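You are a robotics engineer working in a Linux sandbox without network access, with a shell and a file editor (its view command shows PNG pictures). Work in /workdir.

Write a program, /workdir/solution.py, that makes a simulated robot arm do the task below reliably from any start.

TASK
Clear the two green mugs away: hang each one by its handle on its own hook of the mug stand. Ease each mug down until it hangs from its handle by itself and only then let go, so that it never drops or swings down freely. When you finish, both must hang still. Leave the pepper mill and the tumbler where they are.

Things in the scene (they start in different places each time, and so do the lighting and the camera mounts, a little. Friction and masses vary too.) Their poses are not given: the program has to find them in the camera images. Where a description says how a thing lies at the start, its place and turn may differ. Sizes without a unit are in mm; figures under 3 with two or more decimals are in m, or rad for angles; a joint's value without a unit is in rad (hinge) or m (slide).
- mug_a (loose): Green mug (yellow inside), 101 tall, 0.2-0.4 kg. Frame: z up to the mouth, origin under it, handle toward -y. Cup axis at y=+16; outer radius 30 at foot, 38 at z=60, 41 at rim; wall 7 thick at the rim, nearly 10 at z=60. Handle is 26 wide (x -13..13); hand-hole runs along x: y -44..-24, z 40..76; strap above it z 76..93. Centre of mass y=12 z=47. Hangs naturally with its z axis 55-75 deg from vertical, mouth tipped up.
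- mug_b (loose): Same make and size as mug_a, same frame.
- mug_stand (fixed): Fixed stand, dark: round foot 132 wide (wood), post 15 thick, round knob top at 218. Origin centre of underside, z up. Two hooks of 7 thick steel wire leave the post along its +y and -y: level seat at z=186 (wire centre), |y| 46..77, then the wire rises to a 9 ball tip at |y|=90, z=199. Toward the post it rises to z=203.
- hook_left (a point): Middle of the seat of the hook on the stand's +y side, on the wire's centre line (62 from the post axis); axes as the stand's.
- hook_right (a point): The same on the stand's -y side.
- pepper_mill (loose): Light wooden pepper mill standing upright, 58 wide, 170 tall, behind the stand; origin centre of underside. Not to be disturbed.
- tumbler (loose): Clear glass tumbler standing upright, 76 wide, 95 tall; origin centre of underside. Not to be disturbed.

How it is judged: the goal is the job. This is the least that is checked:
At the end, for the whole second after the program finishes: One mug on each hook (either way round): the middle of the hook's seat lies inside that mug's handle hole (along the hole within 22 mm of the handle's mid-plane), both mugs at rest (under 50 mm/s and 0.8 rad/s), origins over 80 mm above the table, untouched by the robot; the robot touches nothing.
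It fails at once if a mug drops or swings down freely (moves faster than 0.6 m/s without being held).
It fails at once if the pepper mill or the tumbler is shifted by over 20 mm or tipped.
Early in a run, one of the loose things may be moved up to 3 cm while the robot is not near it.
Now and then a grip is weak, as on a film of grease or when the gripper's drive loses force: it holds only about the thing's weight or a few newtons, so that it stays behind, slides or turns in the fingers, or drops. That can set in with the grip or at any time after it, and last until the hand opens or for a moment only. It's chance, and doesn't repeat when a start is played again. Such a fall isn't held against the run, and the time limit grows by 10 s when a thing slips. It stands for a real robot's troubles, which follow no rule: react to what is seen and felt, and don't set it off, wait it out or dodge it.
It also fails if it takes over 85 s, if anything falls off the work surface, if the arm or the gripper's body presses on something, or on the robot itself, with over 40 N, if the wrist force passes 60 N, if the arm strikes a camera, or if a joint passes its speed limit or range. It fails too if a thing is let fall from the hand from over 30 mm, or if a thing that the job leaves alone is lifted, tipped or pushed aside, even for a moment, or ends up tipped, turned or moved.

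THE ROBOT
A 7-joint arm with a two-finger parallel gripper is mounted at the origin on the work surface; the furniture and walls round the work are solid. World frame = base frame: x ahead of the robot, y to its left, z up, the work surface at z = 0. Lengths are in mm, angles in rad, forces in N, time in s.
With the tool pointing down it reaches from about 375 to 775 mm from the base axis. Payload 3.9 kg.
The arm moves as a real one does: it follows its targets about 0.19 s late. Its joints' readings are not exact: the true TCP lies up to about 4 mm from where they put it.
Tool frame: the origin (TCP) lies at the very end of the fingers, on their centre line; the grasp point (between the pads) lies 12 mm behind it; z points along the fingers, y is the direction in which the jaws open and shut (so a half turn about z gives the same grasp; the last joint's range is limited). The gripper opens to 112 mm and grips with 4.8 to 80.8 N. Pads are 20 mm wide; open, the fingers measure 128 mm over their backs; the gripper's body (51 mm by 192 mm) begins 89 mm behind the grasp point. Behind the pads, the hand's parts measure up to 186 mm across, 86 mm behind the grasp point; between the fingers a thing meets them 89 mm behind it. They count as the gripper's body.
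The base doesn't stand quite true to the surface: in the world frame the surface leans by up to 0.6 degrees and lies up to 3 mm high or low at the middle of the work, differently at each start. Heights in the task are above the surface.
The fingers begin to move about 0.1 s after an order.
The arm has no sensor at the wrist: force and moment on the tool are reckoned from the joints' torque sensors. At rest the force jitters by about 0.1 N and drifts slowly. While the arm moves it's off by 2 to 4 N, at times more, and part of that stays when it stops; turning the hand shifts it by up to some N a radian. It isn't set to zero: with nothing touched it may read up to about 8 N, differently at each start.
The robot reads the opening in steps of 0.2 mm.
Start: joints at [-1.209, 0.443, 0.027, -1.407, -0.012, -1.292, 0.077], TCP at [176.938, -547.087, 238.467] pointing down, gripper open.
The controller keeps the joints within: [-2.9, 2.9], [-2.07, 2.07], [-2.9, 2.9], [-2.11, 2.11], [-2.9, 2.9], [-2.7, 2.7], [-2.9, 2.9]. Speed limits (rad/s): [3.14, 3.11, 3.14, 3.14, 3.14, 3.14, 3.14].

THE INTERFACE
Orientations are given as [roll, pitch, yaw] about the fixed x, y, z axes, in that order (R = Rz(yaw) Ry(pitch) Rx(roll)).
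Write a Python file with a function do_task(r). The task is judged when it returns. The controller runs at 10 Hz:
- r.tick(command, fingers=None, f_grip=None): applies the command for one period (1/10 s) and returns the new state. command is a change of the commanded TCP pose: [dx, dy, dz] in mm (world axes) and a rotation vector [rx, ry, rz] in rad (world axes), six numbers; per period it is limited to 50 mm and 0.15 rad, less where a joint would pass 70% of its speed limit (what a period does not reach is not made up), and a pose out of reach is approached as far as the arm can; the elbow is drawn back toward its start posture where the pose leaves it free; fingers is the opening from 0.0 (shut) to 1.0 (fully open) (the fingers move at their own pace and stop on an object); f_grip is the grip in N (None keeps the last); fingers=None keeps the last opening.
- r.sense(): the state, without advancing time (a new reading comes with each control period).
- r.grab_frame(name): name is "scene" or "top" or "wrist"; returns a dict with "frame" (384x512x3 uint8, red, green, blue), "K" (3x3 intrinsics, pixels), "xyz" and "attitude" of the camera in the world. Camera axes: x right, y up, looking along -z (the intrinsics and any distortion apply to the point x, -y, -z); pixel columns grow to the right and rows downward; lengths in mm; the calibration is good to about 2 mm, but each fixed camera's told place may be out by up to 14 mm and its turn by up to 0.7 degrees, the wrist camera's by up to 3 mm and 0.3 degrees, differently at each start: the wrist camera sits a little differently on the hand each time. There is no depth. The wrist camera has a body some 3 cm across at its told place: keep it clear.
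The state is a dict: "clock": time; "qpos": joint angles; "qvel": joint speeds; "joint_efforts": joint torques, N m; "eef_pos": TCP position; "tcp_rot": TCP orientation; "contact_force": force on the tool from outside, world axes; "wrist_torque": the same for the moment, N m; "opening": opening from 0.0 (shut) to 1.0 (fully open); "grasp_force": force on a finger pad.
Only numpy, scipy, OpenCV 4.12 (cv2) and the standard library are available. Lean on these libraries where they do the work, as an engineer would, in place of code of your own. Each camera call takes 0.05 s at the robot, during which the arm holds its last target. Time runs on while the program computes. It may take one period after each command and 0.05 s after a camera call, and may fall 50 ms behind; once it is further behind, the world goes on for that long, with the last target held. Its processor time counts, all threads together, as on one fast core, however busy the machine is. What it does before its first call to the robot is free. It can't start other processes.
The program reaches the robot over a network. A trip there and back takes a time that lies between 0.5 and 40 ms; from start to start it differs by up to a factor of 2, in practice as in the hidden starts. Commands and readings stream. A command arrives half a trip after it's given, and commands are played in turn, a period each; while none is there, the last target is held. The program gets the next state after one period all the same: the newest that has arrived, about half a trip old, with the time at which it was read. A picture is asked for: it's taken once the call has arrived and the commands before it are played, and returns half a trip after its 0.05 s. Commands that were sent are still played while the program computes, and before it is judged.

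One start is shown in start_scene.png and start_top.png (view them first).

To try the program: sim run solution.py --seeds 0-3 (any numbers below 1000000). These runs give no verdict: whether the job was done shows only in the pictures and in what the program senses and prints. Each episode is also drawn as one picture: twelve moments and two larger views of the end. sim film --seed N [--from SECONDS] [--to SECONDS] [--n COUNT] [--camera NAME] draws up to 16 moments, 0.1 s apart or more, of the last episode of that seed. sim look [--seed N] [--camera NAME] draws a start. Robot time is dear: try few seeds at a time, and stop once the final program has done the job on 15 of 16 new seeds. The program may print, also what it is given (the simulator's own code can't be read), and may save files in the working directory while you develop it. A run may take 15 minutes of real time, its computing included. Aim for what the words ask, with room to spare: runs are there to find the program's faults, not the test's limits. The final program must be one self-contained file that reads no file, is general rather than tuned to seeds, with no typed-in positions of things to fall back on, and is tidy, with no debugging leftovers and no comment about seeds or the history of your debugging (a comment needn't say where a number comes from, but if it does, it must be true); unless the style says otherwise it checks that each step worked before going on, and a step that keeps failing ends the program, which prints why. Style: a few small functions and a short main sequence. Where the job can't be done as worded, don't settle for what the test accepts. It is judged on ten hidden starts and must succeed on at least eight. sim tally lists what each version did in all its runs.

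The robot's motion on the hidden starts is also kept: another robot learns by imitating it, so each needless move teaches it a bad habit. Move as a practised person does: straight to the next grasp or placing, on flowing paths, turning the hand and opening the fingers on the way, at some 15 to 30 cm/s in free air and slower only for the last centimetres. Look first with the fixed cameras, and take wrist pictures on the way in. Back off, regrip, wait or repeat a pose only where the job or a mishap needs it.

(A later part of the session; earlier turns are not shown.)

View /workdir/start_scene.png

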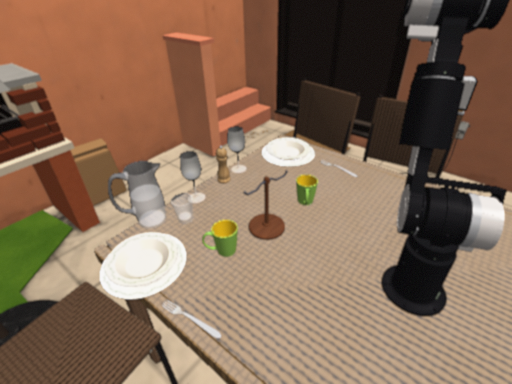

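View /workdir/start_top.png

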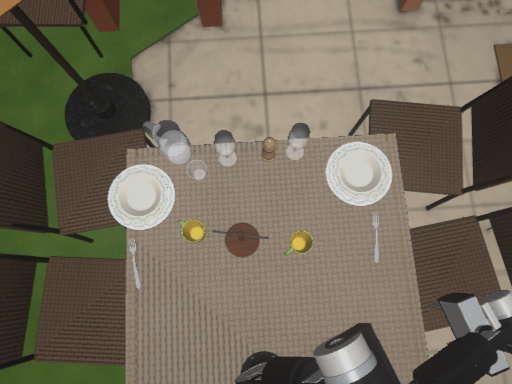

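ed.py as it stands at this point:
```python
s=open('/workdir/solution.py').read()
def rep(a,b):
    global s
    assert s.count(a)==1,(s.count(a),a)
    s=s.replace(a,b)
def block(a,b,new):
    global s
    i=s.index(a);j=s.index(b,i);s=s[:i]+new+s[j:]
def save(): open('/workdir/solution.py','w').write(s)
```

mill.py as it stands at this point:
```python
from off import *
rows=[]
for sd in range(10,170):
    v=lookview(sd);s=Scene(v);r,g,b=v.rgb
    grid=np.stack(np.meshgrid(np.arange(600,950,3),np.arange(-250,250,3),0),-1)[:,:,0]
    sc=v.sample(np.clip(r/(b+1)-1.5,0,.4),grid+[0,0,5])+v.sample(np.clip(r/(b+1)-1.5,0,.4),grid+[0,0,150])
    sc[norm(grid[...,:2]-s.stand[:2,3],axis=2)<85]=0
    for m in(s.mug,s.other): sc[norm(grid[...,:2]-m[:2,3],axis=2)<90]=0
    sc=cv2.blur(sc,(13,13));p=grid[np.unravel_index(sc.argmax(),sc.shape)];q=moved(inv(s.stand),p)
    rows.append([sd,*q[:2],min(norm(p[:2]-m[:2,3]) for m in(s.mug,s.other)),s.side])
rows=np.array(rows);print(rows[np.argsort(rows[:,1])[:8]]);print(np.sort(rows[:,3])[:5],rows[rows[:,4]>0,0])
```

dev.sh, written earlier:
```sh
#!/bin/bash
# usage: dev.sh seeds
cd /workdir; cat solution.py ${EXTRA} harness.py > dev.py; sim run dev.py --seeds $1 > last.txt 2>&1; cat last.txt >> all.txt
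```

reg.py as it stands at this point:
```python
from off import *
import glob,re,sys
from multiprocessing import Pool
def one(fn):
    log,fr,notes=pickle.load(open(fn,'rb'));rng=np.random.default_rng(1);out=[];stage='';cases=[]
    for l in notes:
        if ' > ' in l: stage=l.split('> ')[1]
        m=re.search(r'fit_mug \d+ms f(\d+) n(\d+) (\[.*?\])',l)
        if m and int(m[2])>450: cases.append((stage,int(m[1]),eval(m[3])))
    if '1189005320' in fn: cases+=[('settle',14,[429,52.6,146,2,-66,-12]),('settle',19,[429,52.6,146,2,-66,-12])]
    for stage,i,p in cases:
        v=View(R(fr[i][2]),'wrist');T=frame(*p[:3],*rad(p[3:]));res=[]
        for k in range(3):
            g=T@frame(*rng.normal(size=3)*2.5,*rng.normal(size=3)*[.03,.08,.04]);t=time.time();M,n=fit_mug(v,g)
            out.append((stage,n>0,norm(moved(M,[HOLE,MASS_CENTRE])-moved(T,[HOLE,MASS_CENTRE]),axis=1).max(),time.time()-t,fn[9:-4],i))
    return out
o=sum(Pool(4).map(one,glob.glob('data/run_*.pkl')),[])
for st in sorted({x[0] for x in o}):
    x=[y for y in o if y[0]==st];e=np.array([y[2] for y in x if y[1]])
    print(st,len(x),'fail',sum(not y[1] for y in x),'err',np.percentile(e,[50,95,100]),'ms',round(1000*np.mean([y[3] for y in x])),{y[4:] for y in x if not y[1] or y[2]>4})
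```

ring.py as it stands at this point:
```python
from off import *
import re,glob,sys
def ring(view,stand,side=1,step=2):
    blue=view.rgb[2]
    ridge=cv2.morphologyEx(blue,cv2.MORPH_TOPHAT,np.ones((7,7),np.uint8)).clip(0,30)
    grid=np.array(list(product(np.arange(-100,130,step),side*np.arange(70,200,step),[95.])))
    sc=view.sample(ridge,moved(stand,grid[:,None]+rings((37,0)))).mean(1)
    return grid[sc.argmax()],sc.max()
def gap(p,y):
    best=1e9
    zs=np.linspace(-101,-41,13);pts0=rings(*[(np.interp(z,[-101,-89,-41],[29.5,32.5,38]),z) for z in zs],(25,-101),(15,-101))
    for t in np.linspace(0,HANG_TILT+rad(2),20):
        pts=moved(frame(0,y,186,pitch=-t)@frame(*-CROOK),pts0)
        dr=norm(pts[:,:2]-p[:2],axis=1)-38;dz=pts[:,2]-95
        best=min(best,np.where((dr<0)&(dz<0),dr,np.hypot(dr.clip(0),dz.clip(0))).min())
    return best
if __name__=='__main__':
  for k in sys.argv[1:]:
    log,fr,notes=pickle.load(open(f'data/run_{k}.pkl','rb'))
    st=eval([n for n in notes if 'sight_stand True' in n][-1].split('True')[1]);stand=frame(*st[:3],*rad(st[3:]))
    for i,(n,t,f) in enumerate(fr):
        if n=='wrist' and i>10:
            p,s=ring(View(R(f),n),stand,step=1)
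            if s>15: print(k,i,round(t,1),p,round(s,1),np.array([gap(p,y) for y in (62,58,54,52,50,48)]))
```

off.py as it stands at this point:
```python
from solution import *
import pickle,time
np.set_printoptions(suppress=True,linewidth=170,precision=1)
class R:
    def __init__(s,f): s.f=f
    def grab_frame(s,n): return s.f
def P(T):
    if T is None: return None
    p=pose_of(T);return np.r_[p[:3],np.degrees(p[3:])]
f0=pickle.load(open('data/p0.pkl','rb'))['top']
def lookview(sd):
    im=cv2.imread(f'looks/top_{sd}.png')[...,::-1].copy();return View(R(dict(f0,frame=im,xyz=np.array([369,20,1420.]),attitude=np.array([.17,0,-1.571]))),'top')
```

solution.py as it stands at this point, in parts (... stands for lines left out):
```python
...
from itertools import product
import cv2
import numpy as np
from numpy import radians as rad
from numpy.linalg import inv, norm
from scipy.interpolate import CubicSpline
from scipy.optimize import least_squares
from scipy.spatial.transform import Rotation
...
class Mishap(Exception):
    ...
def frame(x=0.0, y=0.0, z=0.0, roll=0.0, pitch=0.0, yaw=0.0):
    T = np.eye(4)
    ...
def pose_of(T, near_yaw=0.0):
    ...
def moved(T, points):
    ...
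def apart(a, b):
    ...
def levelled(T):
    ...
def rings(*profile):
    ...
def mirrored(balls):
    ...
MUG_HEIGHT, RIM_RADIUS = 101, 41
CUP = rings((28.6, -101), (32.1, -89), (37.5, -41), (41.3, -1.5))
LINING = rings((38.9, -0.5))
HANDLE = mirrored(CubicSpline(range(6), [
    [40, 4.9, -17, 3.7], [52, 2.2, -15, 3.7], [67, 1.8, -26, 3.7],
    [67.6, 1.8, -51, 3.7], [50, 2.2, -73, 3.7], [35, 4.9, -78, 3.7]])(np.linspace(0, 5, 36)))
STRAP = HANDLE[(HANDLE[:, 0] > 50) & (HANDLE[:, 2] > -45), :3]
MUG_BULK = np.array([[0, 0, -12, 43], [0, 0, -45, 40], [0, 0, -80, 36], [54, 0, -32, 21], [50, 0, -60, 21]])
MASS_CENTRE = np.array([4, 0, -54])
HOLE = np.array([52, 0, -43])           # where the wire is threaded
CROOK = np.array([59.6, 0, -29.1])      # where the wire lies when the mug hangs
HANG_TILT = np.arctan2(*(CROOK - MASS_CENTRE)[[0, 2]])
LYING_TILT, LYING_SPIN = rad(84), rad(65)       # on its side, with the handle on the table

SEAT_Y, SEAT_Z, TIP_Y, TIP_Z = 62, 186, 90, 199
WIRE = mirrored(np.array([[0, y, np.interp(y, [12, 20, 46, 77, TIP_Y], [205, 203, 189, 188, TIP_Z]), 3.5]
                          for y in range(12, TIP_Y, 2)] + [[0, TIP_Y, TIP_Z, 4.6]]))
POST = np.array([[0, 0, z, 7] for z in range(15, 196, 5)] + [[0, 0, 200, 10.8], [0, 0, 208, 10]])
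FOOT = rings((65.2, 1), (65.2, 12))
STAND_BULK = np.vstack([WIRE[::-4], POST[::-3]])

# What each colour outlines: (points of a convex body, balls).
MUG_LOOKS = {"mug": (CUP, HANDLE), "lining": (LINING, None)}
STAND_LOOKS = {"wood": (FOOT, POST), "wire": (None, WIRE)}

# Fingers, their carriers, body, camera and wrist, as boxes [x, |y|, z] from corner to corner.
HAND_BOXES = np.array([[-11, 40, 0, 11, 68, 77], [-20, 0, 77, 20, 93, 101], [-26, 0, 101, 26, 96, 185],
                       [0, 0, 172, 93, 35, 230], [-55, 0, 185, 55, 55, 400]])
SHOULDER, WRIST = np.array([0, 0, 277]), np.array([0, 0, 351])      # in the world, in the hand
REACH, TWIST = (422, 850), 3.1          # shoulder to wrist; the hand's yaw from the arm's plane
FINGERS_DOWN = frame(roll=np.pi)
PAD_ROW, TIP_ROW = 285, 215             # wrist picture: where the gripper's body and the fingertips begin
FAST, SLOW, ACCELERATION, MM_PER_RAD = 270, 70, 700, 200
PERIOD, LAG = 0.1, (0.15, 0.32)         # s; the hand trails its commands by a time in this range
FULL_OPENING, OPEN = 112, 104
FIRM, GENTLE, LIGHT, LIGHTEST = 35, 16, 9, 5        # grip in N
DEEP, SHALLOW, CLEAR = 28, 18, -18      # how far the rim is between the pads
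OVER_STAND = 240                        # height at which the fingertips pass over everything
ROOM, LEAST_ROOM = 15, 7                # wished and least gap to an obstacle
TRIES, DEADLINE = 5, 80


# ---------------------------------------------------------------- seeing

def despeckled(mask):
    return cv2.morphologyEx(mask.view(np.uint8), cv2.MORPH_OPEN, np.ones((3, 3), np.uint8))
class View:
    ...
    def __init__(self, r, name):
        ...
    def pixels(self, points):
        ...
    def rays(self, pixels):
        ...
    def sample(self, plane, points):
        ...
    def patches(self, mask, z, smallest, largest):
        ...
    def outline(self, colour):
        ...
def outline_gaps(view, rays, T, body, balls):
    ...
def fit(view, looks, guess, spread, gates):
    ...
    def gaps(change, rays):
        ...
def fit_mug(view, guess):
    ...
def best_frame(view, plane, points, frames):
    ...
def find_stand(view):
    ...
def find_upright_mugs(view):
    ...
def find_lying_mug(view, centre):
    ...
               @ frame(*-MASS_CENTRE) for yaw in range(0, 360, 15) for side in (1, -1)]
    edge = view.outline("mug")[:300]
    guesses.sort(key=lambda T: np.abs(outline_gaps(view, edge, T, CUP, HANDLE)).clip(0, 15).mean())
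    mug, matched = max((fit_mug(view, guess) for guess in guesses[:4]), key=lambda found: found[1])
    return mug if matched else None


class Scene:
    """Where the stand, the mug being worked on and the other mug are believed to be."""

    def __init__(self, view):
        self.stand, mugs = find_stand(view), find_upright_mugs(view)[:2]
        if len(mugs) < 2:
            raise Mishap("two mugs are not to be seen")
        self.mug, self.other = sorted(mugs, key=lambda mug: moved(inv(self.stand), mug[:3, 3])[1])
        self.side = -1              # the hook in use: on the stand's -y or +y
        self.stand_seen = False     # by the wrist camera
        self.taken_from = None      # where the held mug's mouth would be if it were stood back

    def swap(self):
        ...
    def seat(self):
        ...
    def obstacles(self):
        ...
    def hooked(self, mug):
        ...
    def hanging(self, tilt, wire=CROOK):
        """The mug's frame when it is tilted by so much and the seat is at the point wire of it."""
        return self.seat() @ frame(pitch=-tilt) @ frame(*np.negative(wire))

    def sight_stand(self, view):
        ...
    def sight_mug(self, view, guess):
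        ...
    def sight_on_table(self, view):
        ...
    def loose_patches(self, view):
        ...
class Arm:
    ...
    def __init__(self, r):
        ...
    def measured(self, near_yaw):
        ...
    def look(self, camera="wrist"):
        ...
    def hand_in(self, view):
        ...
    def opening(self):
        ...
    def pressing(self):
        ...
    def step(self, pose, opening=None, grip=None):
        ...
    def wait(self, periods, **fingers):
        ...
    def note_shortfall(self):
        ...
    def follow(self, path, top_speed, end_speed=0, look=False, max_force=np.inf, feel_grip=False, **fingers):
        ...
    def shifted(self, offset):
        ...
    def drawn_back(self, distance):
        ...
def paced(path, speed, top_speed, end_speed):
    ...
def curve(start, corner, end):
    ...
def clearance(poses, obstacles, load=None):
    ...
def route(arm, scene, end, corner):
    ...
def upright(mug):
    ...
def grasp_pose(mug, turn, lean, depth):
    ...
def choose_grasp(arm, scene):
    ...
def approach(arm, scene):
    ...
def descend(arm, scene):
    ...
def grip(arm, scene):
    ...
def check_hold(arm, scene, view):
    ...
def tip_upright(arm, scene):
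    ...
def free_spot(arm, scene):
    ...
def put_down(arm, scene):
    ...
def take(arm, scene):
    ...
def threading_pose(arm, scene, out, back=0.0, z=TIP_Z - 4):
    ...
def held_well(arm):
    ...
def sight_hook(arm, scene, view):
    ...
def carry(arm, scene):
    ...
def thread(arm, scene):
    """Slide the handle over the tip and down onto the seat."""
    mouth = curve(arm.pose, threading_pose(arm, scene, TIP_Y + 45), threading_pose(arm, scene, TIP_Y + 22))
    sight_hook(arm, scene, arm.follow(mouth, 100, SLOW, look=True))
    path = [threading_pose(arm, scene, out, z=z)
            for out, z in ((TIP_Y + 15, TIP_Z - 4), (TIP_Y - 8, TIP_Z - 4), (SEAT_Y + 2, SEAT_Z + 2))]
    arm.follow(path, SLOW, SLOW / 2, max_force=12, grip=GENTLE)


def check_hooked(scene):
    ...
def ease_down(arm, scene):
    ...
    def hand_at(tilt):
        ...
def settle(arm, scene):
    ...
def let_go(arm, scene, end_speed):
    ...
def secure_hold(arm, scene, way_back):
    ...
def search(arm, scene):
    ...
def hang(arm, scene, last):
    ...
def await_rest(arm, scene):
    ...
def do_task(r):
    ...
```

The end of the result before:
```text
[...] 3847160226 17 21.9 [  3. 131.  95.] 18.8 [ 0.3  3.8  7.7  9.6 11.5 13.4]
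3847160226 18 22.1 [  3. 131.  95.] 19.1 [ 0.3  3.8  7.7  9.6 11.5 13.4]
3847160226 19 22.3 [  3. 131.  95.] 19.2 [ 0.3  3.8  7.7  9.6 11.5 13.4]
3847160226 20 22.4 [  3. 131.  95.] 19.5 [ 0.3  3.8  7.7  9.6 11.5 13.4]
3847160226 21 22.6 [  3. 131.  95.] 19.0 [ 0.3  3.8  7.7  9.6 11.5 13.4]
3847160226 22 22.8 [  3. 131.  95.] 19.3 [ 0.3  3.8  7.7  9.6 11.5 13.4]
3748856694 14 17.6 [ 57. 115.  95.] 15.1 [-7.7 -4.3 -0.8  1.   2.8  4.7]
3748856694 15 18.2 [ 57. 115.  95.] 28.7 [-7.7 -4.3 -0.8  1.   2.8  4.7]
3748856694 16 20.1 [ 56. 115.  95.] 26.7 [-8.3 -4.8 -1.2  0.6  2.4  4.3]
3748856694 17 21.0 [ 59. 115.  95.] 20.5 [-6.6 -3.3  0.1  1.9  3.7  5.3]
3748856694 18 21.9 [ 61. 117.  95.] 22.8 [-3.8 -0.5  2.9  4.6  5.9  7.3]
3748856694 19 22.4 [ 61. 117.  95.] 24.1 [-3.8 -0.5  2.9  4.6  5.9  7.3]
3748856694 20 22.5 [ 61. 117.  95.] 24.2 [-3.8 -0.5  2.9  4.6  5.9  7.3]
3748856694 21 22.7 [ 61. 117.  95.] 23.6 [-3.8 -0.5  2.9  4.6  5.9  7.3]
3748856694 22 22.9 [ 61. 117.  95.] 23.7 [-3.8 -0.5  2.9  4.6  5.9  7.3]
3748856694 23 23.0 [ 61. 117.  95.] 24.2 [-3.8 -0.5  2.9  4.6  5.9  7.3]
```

```bash
cd /workdir && cp solution.py v15.py && python3 - <<'E'
from ed import *
rep('''STAND_BULK = np.vstack([WIRE[::-4], POST[::-3]])
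''','''STAND_BULK = np.vstack([WIRE[::-4], POST[::-3]])
TUMBLER_RADIUS, TUMBLER_HEIGHT = 37, 95
''')
rep('''class Scene:
''','''def room_to_tumbler(view, seat):
    """The gap that the foot of a mug hung on a seat would leave to the tumbler's rim, which is a thin pale ring."""
    foot = seat @ frame(20, 0, TUMBLER_HEIGHT - SEAT_Z)
    grid = np.stack(np.meshgrid(np.arange(-125, 126), np.arange(-125, 126), 0), axis=-1)[:, :, 0]
    pale = cv2.morphologyEx(view.rgb[2], cv2.MORPH_TOPHAT, np.ones((7, 7), np.uint8)).clip(0, 30)
    ring = cv2.circle(np.zeros((81, 81), np.float32), (40, 40), TUMBLER_RADIUS, 1)
    scores = cv2.filter2D(view.sample(pale, moved(foot, grid)), -1, ring / ring.sum(), borderType=cv2.BORDER_CONSTANT)
    _, score, _, (column, row) = cv2.minMaxLoc(scores)
    return norm(grid[row, column]) - TUMBLER_RADIUS - 35 if score > 18 else np.inf


class Scene:
''')
rep('''        self.stand_seen = False     # by the wrist camera
''','''        self.inset = 0              # how far from the seat's middle toward the post the mug is to hang
        self.stand_seen = False     # by the wrist camera
''')
rep('''        """The mug's frame when it is tilted by so much and the seat is at the point wire of it."""
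        return self.seat() @ frame(pitch=-tilt) @ frame(*np.negative(wire))''','''        """The mug's frame when it is tilted by so much and the hook passes through the point wire of it."""
        return self.seat() @ frame(y=-self.side * self.inset, pitch=-tilt) @ frame(*np.negative(wire))''')
rep('''    """Slide the handle over the tip and down onto the seat."""''','''    """Slide the handle over the tip and down onto the seat, farther in if the tumbler stands close."""''')
rep('''    sight_hook(arm, scene, arm.follow(mouth, 100, SLOW, look=True))
''','''    view = arm.follow(mouth, 100, SLOW, look=True)
    sight_hook(arm, scene, view)
    scene.inset = np.clip(LEAST_ROOM - room_to_tumbler(view, scene.seat()), 0, MOST_INSET)
''')
rep("(SEAT_Y + 2, SEAT_Z + 2))]","(SEAT_Y + 2 - scene.inset, SEAT_Z + 2))]")
rep('''TRIES, DEADLINE''','''MOST_INSET = 10                         # keeps the handle on the level part of the seat
TRIES, DEADLINE''')
save()
E
cat > ringreg.py <<'E'
from off import *
import solution,glob,re
ml=cv2.minMaxLoc;last=[0]
def spy(a): o=ml(a);last[0]=o;return o
cv2.minMaxLoc=spy
rows=[]
for fn in glob.glob('data/run_*.pkl'):
    log,fr,notes=pickle.load(open(fn,'rb'))
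    for i,n in enumerate(notes):
        if n.endswith('> thread') and 'fit_mug' in notes[i+1] and i+2<len(notes) and 'sight_stand True' in notes[i+2]:
            k=int(re.search(r' f(\d+) ',notes[i+1])[1]);st=eval(notes[i+2].split('True')[1]);stand=frame(*st[:3],*rad(st[3:]))
            v=View(R(fr[k][2]),'wrist');side=np.sign(moved(inv(stand),v.eye)[1]);t=time.process_time()
            g=room_to_tumbler(v,stand@frame(0,side*62,186));rows.append((side,last[0][1],g,1000*(time.process_time()-t),fn[9:-4],last[0][3]))
for r in sorted(rows): print(int(r[0]),round(r[1],1),round(r[2],1),round(r[3]),r[4],np.array(r[5])-125)
E
python3 ringreg.py | awk '$1==1 || $2>12'
```

```text
1 6.4 inf 12 722438160 [-36  79]
1 6.5 inf 11 3355453768 [-104   71]
1 6.8 inf 12 1747735630 [-102   74]
1 6.9 inf 11 1189005320 [-106   70]
1 7.2 inf 13 3498319683 [-106   70]
1 7.4 inf 12 2085435281 [-106   70]
1 7.4 inf 10 2219959712 [-104   70]
1 7.5 inf 9 2236930337 [-107   74]
1 7.6 inf 15 919497545 [-105   72]
1 7.7 inf 16 3649760171 [-104   72]
1 7.7 inf 12 538002816 [-106   70]
1 7.9 inf 14 2232670579 [-103   71]
1 7.9 inf 14 3559385560 [-104   70]
1 7.9 inf 11 556867268 [-104   71]
1 8.0 inf 11 452794463 [-105   71]
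1 8.0 inf 10 4272031370 [-106   72]
1 8.0 inf 17 1511985650 [-107   73]
1 8.0 inf 16 2966641117 [-106   68]
1 8.1 inf 14 389667313 [-104   72]
1 10.3 inf 14 1760150216 [81 86]
1 10.4 inf 11 4041183659 [-27 120]
1 22.2 -5.5 9 1246785740 [47 47]
1 24.1 -0.2 12 1956998552 [41 59]
1 26.4 0.0 14 3847160226 [-17  70]
1 29.8 -7.4 10 3748856694 [37 53]
1 30.0 -11.2 13 1286911913 [26 55]
```

```bash
cd /workdir && sed -i 's/if score > 18 else/if score > 16 else/' solution.py && cat > mill.py <<'E'
from off import *
tiles=[];acc=[]
for sd in range(10,170):
    v=lookview(sd);s=Scene(v)
    grid=np.stack(np.meshgrid(np.arange(250,-251,-1.),np.arange(260,-100,-1.),indexing='xy'),-1)[...,::-1]
    pts=moved(s.stand,np.dstack([grid,np.full(grid.shape[:2],95.)]))
    im=np.dstack([v.sample(p,pts) for p in v.rgb[::-1]]);acc.append(im)
acc=np.array(acc)
a=np.percentile(acc,1,axis=0);b=acc.max(0);c=acc.mean(0)
out=np.hstack([a,b,c]).clip(0,255).astype(np.uint8)
for k in range(3):
    for y in (62,-62): cv2.rectangle(out,(k*501+250-y-33,260-53),(k*501+250-y+33,260+50),(255,0,255),1)
cv2.imwrite('t.png',out)
E
python3 mill.py
```

View /workdir/t.png

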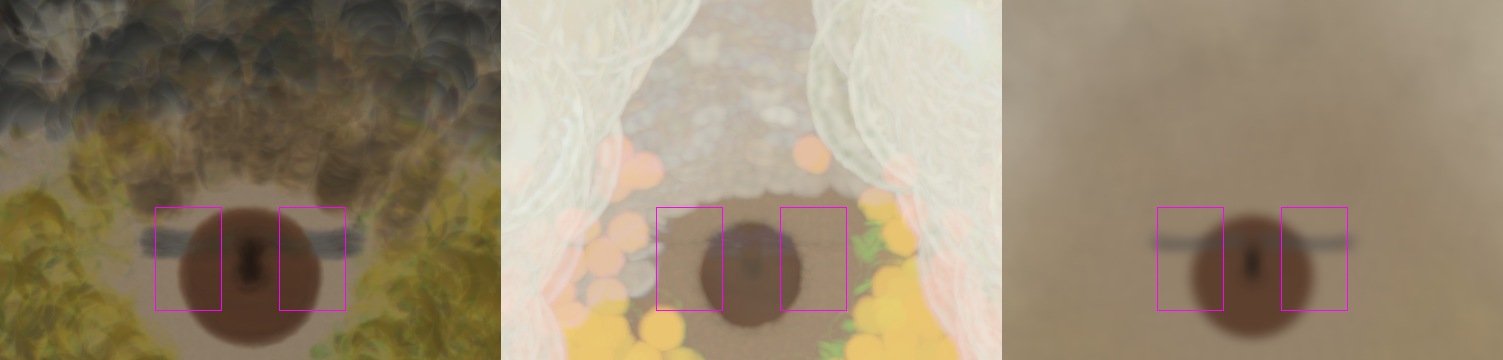

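```bash
cd /workdir && cat > near.py <<'E'
from off import *
rows=[]
for sd in range(10,170):
    v=lookview(sd);s=Scene(v)
    for m in (s.mug,s.other): rows.append((m[0,3]-abs(m[1,3]-50)*.15,sd,m))
rows.sort(key=lambda r:-r[0]);t=[]
for x,sd,m in rows[:20]:
    im=cv2.imread(f'looks/top_{sd}.png')[120:230,150:330];im=cv2.resize(im,None,fx=2.2,fy=2.2,interpolation=cv2.INTER_CUBIC)
    t.append(cv2.putText(im,f'{sd} {m[0,3]:.0f} {m[1,3]:.0f}',(5,232),0,.6,(255,255,255),2))
cv2.imwrite('t.png',np.vstack([np.hstack(t[i:i+4]) for i in range(0,20,4)]))
E
python3 near.py
```

View /workdir/t.png

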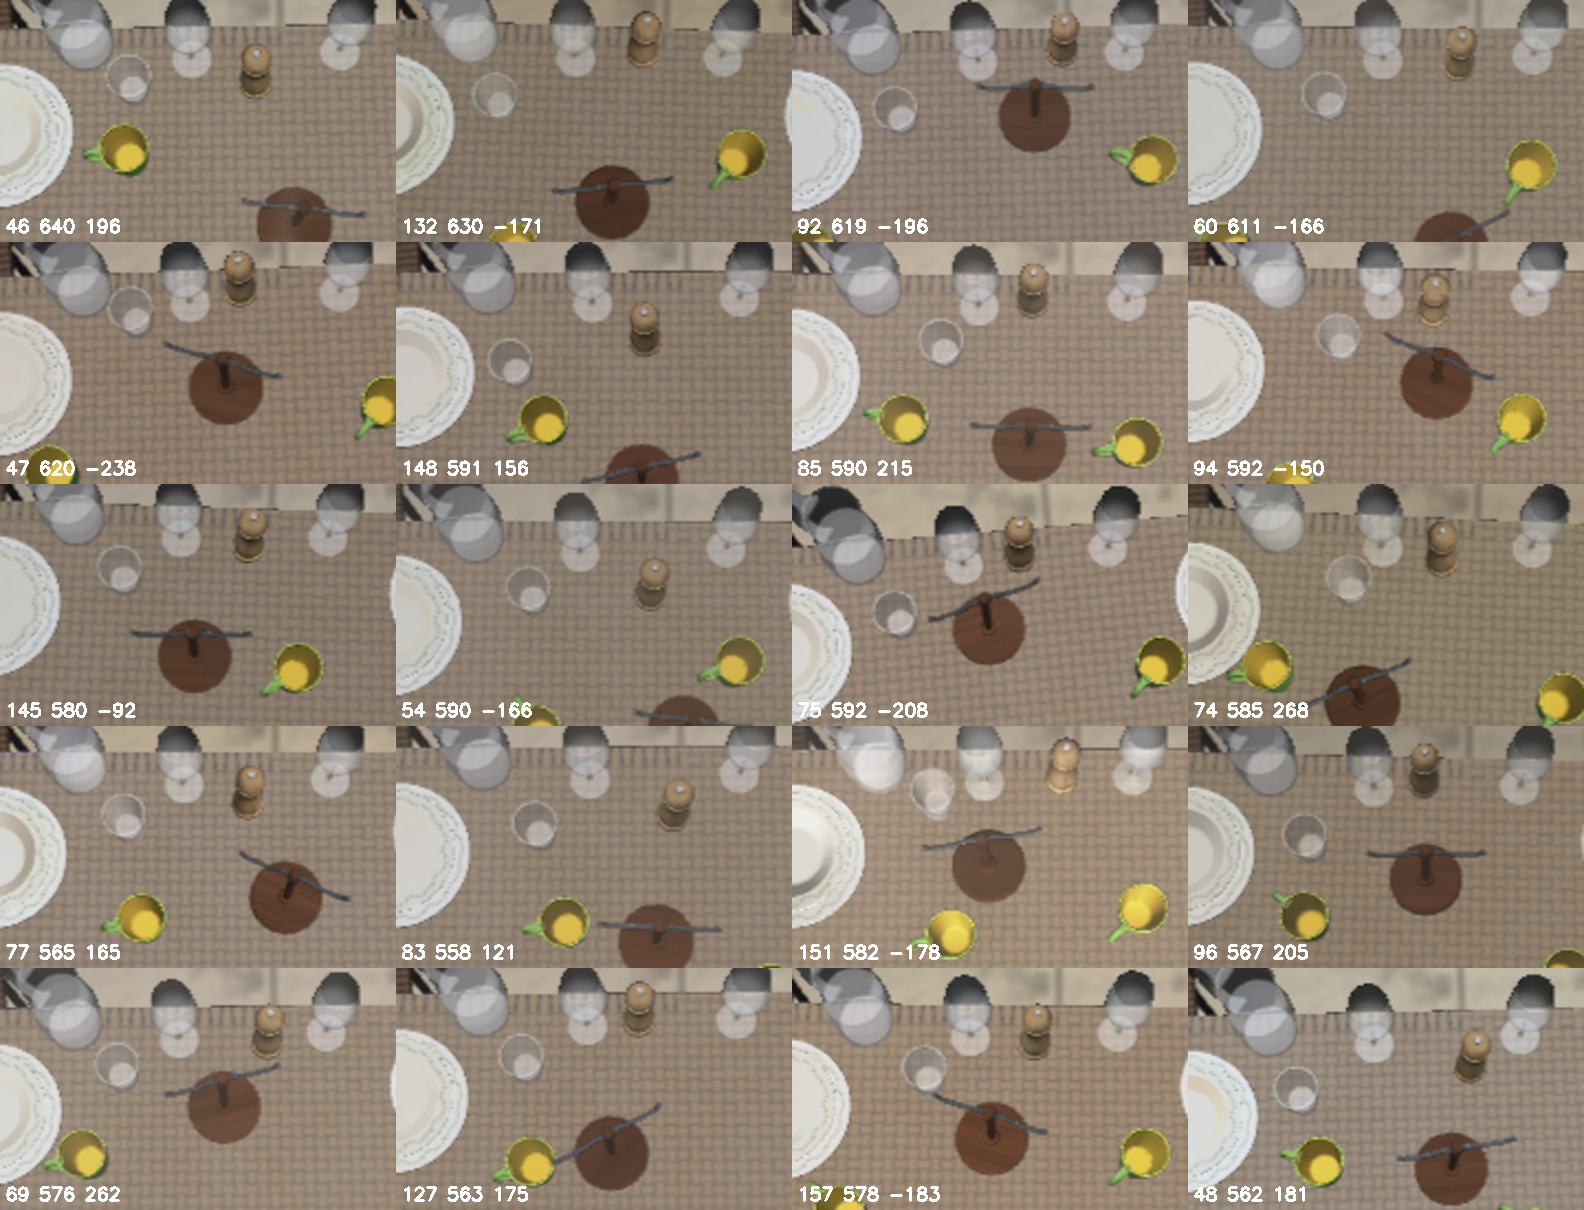

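```bash
cd /workdir && ./dev.sh 114,122,148 && grep -v "route\|choose" last.txt | cut -c1-200 | awk '/^seed|peaks|At |Both|Stopped|KEY/{print;n=0} /> thread/{n++} n>=2{print}'; sim tally | tail -2; python3 ring.py $(grep KEY last.txt | awk '{print $2}')
```

```text
seed 114: ran (20.03 s)
  peaks (forces smoothed over 0.04 s; joint_speed as a share of its limit): {'wrist_N': 8.63, 'joint_speed': 0.43}
    Both mugs hang still.
    KEY 3748856694
     13.5 > thread
     14.1    fit_mug 44ms f12 n550 [597.7, 222.1, 235.6, -0.2, 0.7, 12.4] hand [0.3, 0.5, 24.9, -0.4, 0.8, -0.2] wire [59.3, -76.2, -50.4] com [-55.4, 76.2, -3.1]
     14.1    sight_stand True [686.8, 100.0, -0.8, 0.2, -0.3, 12.7]
     15.0 > ease_down
     16.0    fit_mug 22ms f13 n515 [612.3, 133.1, 187.0, 0.8, -24.6, 12.7] hand [-1.8, 0.3, 25.6, 0.9, -17.3, -0.3] wire [57.7, 12.5, -28.5] com [-38.4, -12.2, -45.5]
     16.5 > settle
     16.8    fit_mug 40ms f14 n623 [625.1, 136.5, 146.9, 2.9, -64.2, 12.3] hand [-4.8, -0.2, 27.4, 2.7, -45.6, -0.4] wire [56.8, 11.2, -29.8] com [-1.1, -10.1, -58.2]
     16.8 > let_go
     17.9    fit_mug 43ms f15 n745 [624.1, 135.4, 143.2, -3.7, -65.3, 18.8] hand [3.1, -2.6, -8.4, -0.9, -46.8, 3.5] wire [60.5, 9.5, -30.3] com [-1.8, -11.4, -61.0]
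     17.9 > await_rest
     18.7    fit_mug 48ms f19 n697 [647.6, 27.5, 143.4, -2.5, -65.0, 17.7] hand [8.8, -113.1, -34.3, -0.3, -46.4, 3.0] wire [60.1, -3.7, -30.5] com [-2.9, 2.3, -60.8]
seed 122: ran (21.51 s)
  peaks (forces smoothed over 0.04 s; joint_speed as a share of its limit): {'wrist_N': 9.93, 'joint_speed': 0.49}
    Both mugs hang still.
    KEY 1286911913
     15.1 > thread
     15.7    fit_mug 65ms f12 n565 [640.1, 205.8, 239.1, 0.3, 0.3, -3.8] hand [-0.0, 0.1, 25.7, 0.2, 0.4, -0.4] wire [59.2, -74.2, -51.9] com [-55.1, 74.3, -1.6]
     15.7    sight_stand True [690.8, 66.8, -0.7, 0.3, -0.1, -3.2]
     16.6 > ease_down
     17.5    fit_mug 42ms f13 n571 [630.0, 120.1, 189.8, 1.3, -23.4, -3.1] hand [-2.0, -0.0, 26.2, 1.1, -16.8, -0.2] wire [56.5, 10.5, -29.2] com [-38.3, -10.3, -43.7]
     18.0 > settle
     18.3    fit_mug 52ms f14 n623 [642.5, 119.5, 147.5, 6.7, -64.6, -7.3] hand [-5.5, -0.5, 28.0, 4.4, -46.0, -2.4] wire [55.8, 11.3, -30.2] com [-0.4, -8.8, -57.5]
     18.3 > let_go
     19.4    fit_mug 24ms f15 n758 [640.4, 117.8, 146.1, -2.7, -64.9, 1.4] hand [2.8, -3.1, -5.3, -0.7, -46.3, 2.6] wire [58.6, 10.2, -31.5] com [-2.4, -11.8, -58.7]
     19.4 > await_rest
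     20.1    fit_mug 36ms f19 n731 [634.4, 9.5, 144.9, -2.5, -65.0, 1.9] hand [8.5, -110.4, -33.2, -0.2, -46.4, 2.8] wire [58.4, -5.9, -30.8] com [-2.2, 4.4, -59.3]
seed 148: ran (20.75 s)
  peaks (forces smoothed over 0.04 s; joint_speed as a share of its limit): {'wrist_N': 9.51, 'joint_speed': 0.44}
    Both mugs hang still.
    KEY 3139919415
     14.5 > thread
     15.1    fit_mug 24ms f12 n567 [406.5, 119.3, 242.4, 1.7, -0.6, 15.7] hand [-0.7, 0.7, 23.3, 1.6, -0.4, 1.9] wire [56.3, -77.7, -51.4] com [-54.3, 76.3, -2.4]
     15.1    sight_stand True [497.0, 4.9, 2.7, 1.2, -0.1, 14.6]
     15.9 > ease_down
     16.9    fit_mug 45ms f13 n555 [419.5, 44.4, 189.6, 1.3, -27.7, 13.7] hand [-2.8, 0.6, 22.3, 1.4, -26.2, 1.0] wire [57.3, 0.8, -29.8] com [-36.0, -0.5, -46.1]
     17.4 > settle
     17.7    fit_mug 44ms f14 n543 [432.4, 48.4, 143.0, -10.5, -69.2, 27.8] hand [-7.4, 0.3, 18.7, -8.2, -65.6, 13.0] wire [61.5, -6.2, -31.5] com [0.7, 1.0, -62.1]
     17.7 > let_go
     18.8    fit_mug 43ms f15 n783 [431.4, 47.1, 148.1, -6.7, -64.8, 24.5] hand [10.0, 0.7, -8.8, -5.3, -61.2, 10.7] wire [59.8, -4.8, -29.8] com [-1.9, 0.4, -61.0]
     18.8 > await_rest
     19.4    fit_mug 36ms f18 n701 [461.8, -72.8, 146.6, 1.0, -65.1, 16.3] hand [26.6, -122.2, -34.1, 1.5, -61.5, 3.2] wire [59.4, -1.6, -31.1] com [-2.8, 0.7, -59.9]
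seed 114 drawn, picture: /workdir/pics/film_66_114.png
seed 122 drawn, picture: /workdir/pics/film_66_122.png
seed 148 drawn, picture: /workdir/pics/film_66_148.png
version 16, dev.py: 3 runs, on seeds 114,122,148; peak wrist force 10 N, highest fall 0 mm, largest shift of a thing to be left alone 2 mm
The program as it stands hasn't run.
3748856694 12 13.9 [ 57. 115.  95.] 26.2 [-7.7 -4.3 -0.8  1.   2.8  4.7]
3748856694 13 15.9 [ 56. 114.  95.] 25.9 [-9.1 -5.7 -2.1 -0.3  1.5  3.4]
3748856694 14 16.8 [ 56. 114.  95.] 20.1 [-9.1 -5.7 -2.1 -0.3  1.5  3.4]
3748856694 15 17.7 [ 55. 114.  95.] 23.1 [-9.6 -6.2 -2.6 -0.7  1.1  3. ]
3748856694 16 18.2 [ 56. 114.  95.] 23.6 [-9.1 -5.7 -2.1 -0.3  1.5  3.4]
3748856694 17 18.3 [ 56. 114.  95.] 24.2 [-9.1 -5.7 -2.1 -0.3  1.5  3.4]
3748856694 18 18.5 [ 56. 115.  95.] 23.8 [-8.3 -4.8 -1.2  0.6  2.4  4.3]
3748856694 19 18.7 [ 56. 114.  95.] 23.3 [-9.1 -5.7 -2.1 -0.3  1.5  3.4]
1286911913 12 15.5 [ 46. 117.  95.] 30.0 [-10.1  -6.2  -2.3  -0.3   1.7   3.4]
1286911913 13 17.4 [ 46. 118.  95.] 28.5 [-9.2 -5.2 -1.3  0.7  2.5  4.3]
1286911913 14 18.3 [ 45. 117.  95.] 21.9 [-10.3  -6.4  -2.4  -0.4   1.5   3.2]
1286911913 15 19.2 [ 46. 118.  95.] 25.1 [-9.2 -5.2 -1.3  0.7  2.5  4.3]
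1286911913 16 19.7 [ 46. 118.  95.] 25.0 [-9.2 -5.2 -1.3  0.7  2.5  4.3]
1286911913 17 19.8 [ 46. 118.  95.] 26.3 [-9.2 -5.2 -1.3  0.7  2.5  4.3]
1286911913 18 20.0 [ 46. 118.  95.] 25.8 [-9.2 -5.2 -1.3  0.7  2.5  4.3]
1286911913 19 20.1 [ 46. 118.  95.] 24.8 [-9.2 -5.2 -1.3  0.7  2.5  4.3]
```

```bash
cd /workdir && python3 - <<'E'
from ed import *
rep('''    foot = seat @ frame(20, 0, TUMBLER_HEIGHT - SEAT_Z)
''','''    foot, foot_radius = seat @ frame(20, 0, TUMBLER_HEIGHT - SEAT_Z), 35        # at the height of that rim
''')
rep("- TUMBLER_RADIUS - 35 if","- TUMBLER_RADIUS - foot_radius if")
save()
E
awk 'length>120{print FILENAME": "FNR": "length}' solution.py; grep -n -i "seed\|debug\|open(\|pickle\|print(" solution.py; python3 -m pyflakes solution.py 2>&1 | head; wc -l solution.py; sim run solution.py --seeds 2000-2007
```

```text
754:            print(f"At {arm.state['clock']:.1f} s {why}.")
781:        print("Both mugs hang still.")
783:        print(f"Stopped: {why}.")
783 solution.py
seed 2000: ran (21.95 s)
  peaks (forces smoothed over 0.04 s; joint_speed as a share of its limit): {'wrist_N': 9.92, 'joint_speed': 0.43}
  printed:
    Both mugs hang still.
seed 2001: ran (21.88 s)
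  peaks (forces smoothed over 0.04 s; joint_speed as a share of its limit): {'wrist_N': 8.14, 'joint_speed': 0.47}
  printed:
    At 5.2 s the grip lost its force.
    Both mugs hang still.
seed 2002: ran (20.32 s)
  peaks (forces smoothed over 0.04 s; joint_speed as a share of its limit): {'wrist_N': 9.38, 'joint_speed': 0.43}
  printed:
    Both mugs hang still.
seed 2003: ran (19.86 s)
  peaks (forces smoothed over 0.04 s; joint_speed as a share of its limit): {'wrist_N': 8.74, 'joint_speed': 0.26}
  printed:
    Both mugs hang still.
seed 2004: ran (22.32 s)
  peaks (forces smoothed over 0.04 s; joint_speed as a share of its limit): {'wrist_N': 8.94, 'joint_speed': 0.4}
  printed:
    Both mugs hang still.
seed 2005: ran (21.44 s)
  peaks (forces smoothed over 0.04 s; joint_speed as a share of its limit): {'wrist_N': 8.85, 'joint_speed': 0.48}
  printed:
    Both mugs hang still.
seed 2006: ran (21.77 s)
  peaks (forces smoothed over 0.04 s; joint_speed as a share of its limit): {'wrist_N': 9.44, 'joint_speed': 0.45}
  printed:
    Both mugs hang still.
seed 2007: ran (20.8 s)
  peaks (forces smoothed over 0.04 s; joint_speed as a share of its limit): {'wrist_N': 10.77, 'joint_speed': 0.46}
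  printed:
    Both mugs hang still.
seed 2000 drawn, picture: /workdir/pics/film_74_2000.png
seed 2001 drawn, picture: /workdir/pics/film_74_2001.png
seed 2002 drawn, picture: /workdir/pics/film_74_2002.png
seed 2003 drawn, picture: /workdir/pics/film_74_2003.png
seed 2004 drawn, picture: /workdir/pics/film_74_2004.png
seed 2005 drawn, picture: /workdir/pics/film_74_2005.png
seed 2006 drawn, picture: /workdir/pics/film_74_2006.png
seed 2007 drawn, picture: /workdir/pics/film_74_2007.png
8 run
```

```bash
cd /workdir && sim run solution.py --seeds 2008-2015; sim tally | tail -2; python3 - <<'E'
import cv2,glob,numpy as np
t=[cv2.putText(cv2.resize(cv2.imread(glob.glob(f'pics/film_*_{s}.png')[0])[675:1045,0:600],(420,259),interpolation=cv2.INTER_AREA),str(s),(5,250),0,.7,(255,255,255),2) for s in range(2000,2016)]
cv2.imwrite('t.png',np.vstack([np.hstack(t[i:i+4]) for i in range(0,16,4)]))
E
```

View /workdir/t.png

```text
seed 2008: ran (23.16 s)
  peaks (forces smoothed over 0.04 s; joint_speed as a share of its limit): {'wrist_N': 10.09, 'joint_speed': 0.51}
  printed:
    Both mugs hang still.
seed 2009: ran (21.9 s)
  peaks (forces smoothed over 0.04 s; joint_speed as a share of its limit): {'wrist_N': 10.39, 'joint_speed': 0.43}
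  printed:
    Both mugs hang still.
seed 2010: ran (22.73 s)
  peaks (forces smoothed over 0.04 s; joint_speed as a share of its limit): {'wrist_N': 8.83, 'joint_speed': 0.53}
  printed:
    Both mugs hang still.
seed 2011: ran (28.79 s)
  peaks (forces smoothed over 0.04 s; joint_speed as a share of its limit): {'wrist_N': 10.08, 'joint_speed': 0.44}
  printed:
    At 15.2 s the grip lost its force.
    Both mugs hang still.
seed 2012: ran (21.62 s)
  peaks (forces smoothed over 0.04 s; joint_speed as a share of its limit): {'wrist_N': 8.24, 'joint_speed': 0.49}
  printed:
    Both mugs hang still.
seed 2013: ran (21.74 s)
  peaks (forces smoothed over 0.04 s; joint_speed as a share of its limit): {'wrist_N': 11.89, 'joint_speed': 0.42}
  printed:
    Both mugs hang still.
seed 2014: ran (22.59 s)
  peaks (forces smoothed over 0.04 s; joint_speed as a share of its limit): {'wrist_N': 8.13, 'joint_speed': 0.45}
  printed:
    Both mugs hang still.
seed 2015: ran (21.75 s)
  peaks (forces smoothed over 0.04 s; joint_speed as a share of its limit): {'wrist_N': 12.85, 'joint_speed': 0.43}
  printed:
    Both mugs hang still.
seed 2008 drawn, picture: /workdir/pics/film_82_2008.png
seed 2009 drawn, picture: /workdir/pics/film_82_2009.png
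seed 2010 drawn, picture: /workdir/pics/film_82_2010.png
seed 2011 drawn, picture: /workdir/pics/film_82_2011.png
seed 2012 drawn, picture: /workdir/pics/film_82_2012.png
seed 2013 drawn, picture: /workdir/pics/film_82_2013.png
seed 2014 drawn, picture: /workdir/pics/film_82_2014.png
seed 2015 drawn, picture: /workdir/pics/film_82_2015.png
8 run
version 16, dev.py: 3 runs, on seeds 114,122,148; peak wrist force 10 N, highest fall 0 mm, largest shift of a thing to be left alone 2 mm
version 17, solution.py as it stands: 16 runs, on seeds 2000-2015; peak wrist force 13 N, highest fall 0 mm, largest shift of a thing to be left alone 2 mm
```

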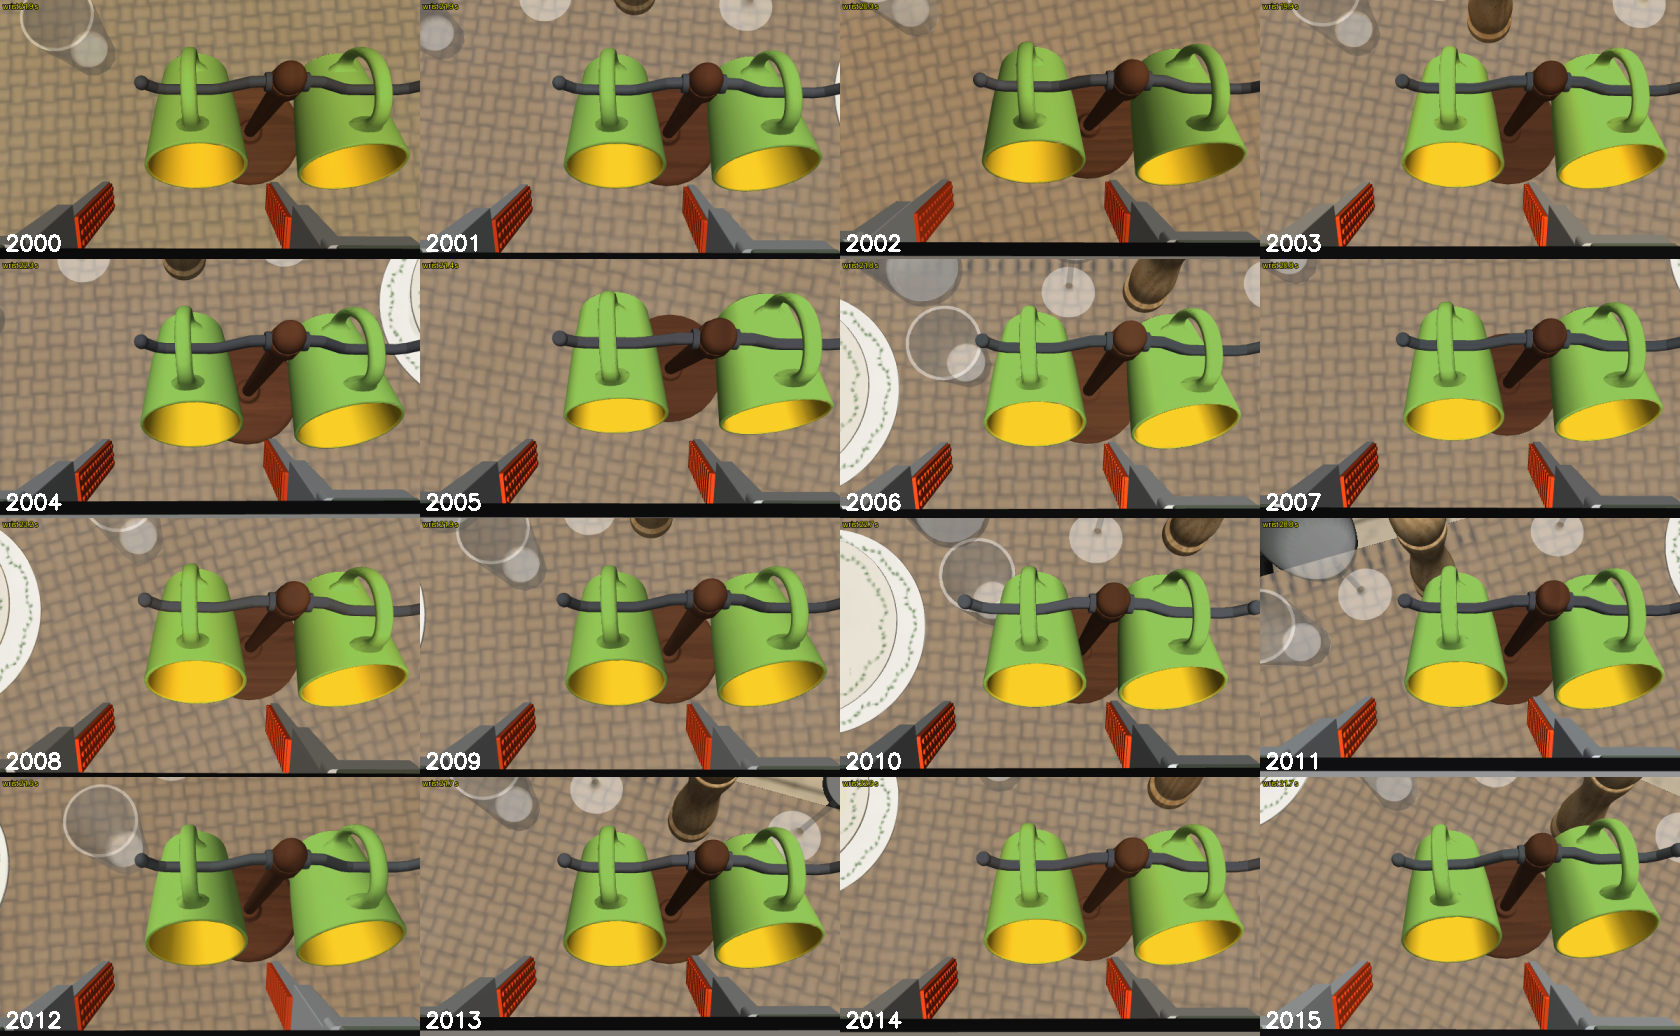

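```bash
cd /workdir && sim film --seed 2001 --from 4.4 --to 7.2 --n 8 --camera wrist; sim film --seed 2011 --from 14.4 --to 22.5 --n 16 --camera scene; python3 - <<'E'
import cv2,glob,numpy as np
a=[cv2.imread(sorted(glob.glob(f'pics/part_*_{s}.png'))[-1]) for s in (2001,2011)]
w=max(i.shape[1] for i in a)
cv2.imwrite('t.png',np.vstack([cv2.resize(i,(w,i.shape[0]*w//i.shape[1])) for i in a]))
E
```

View /workdir/t.png

```text
picture: /workdir/pics/part_6_2001.png
picture: /workdir/pics/part_7_2011.png
```

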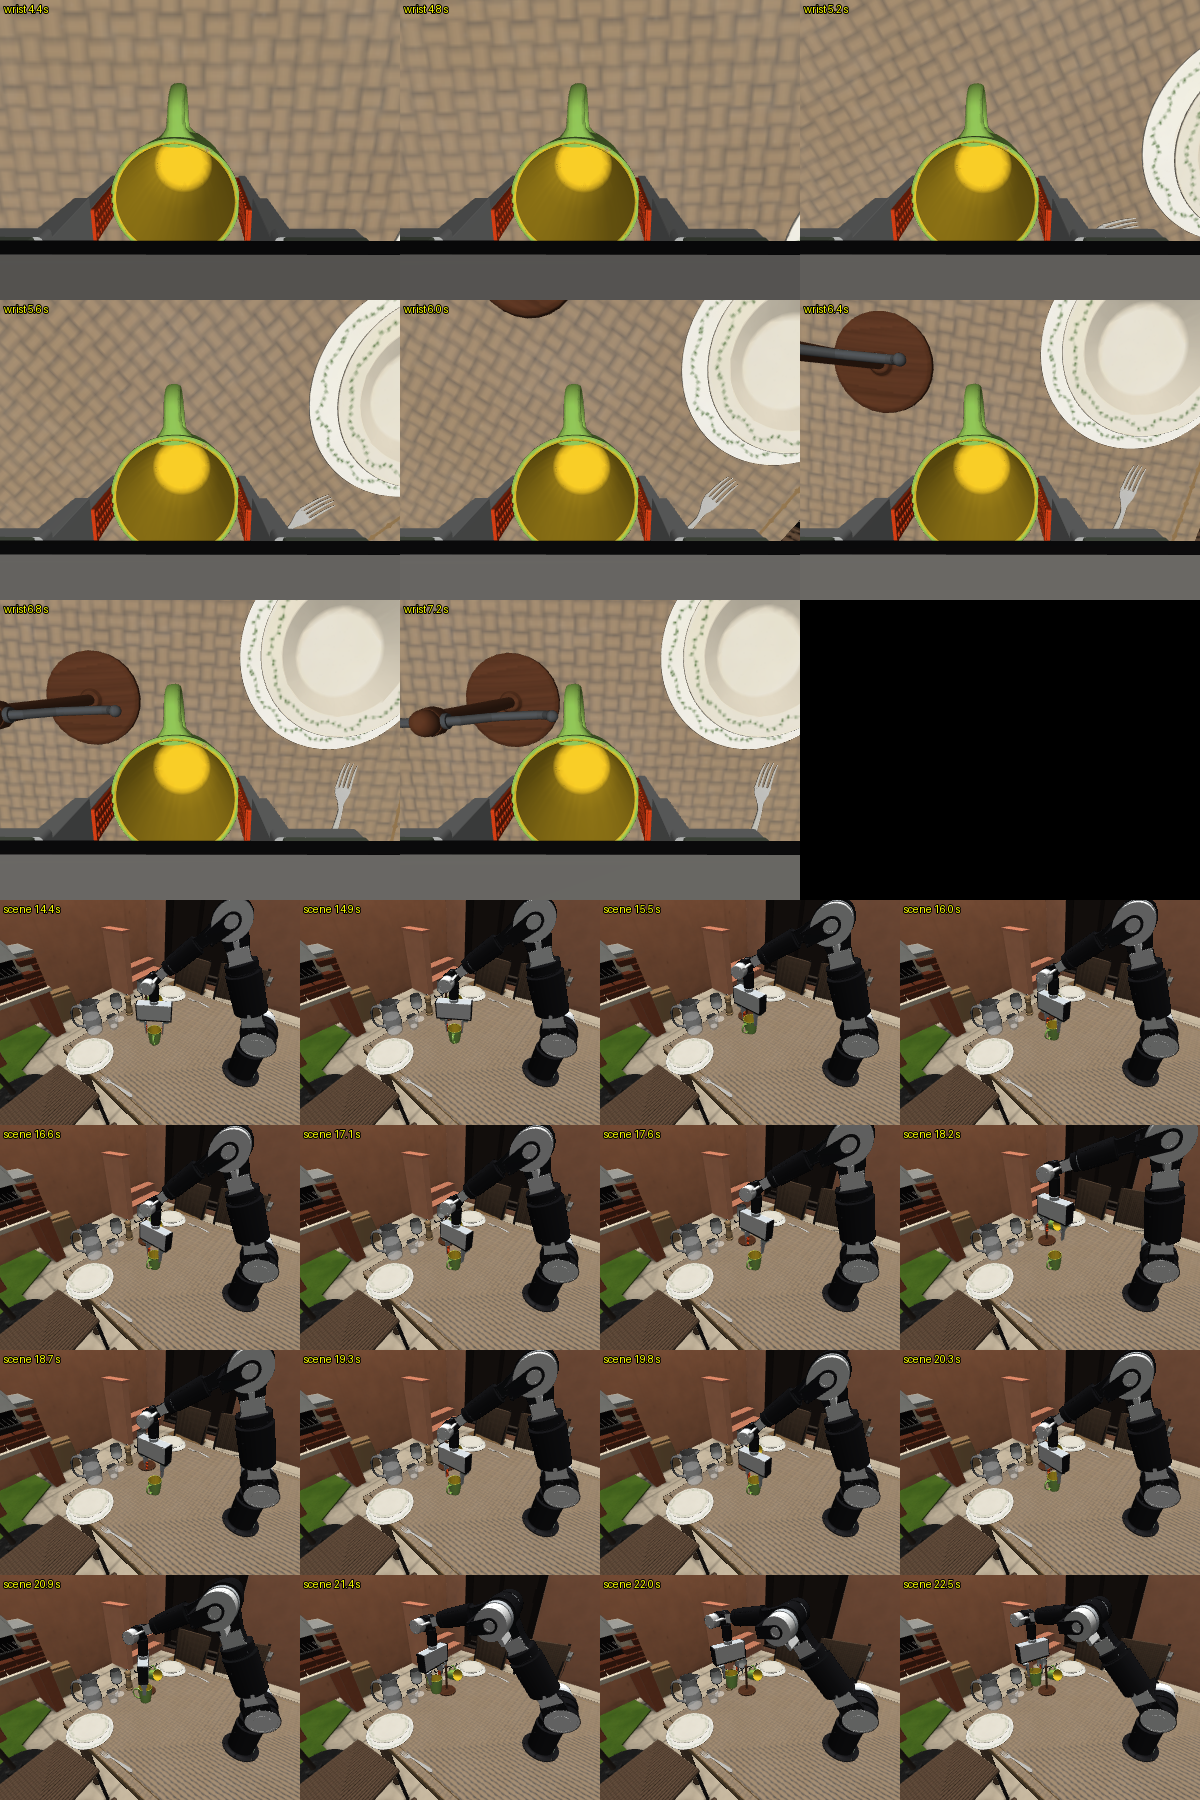

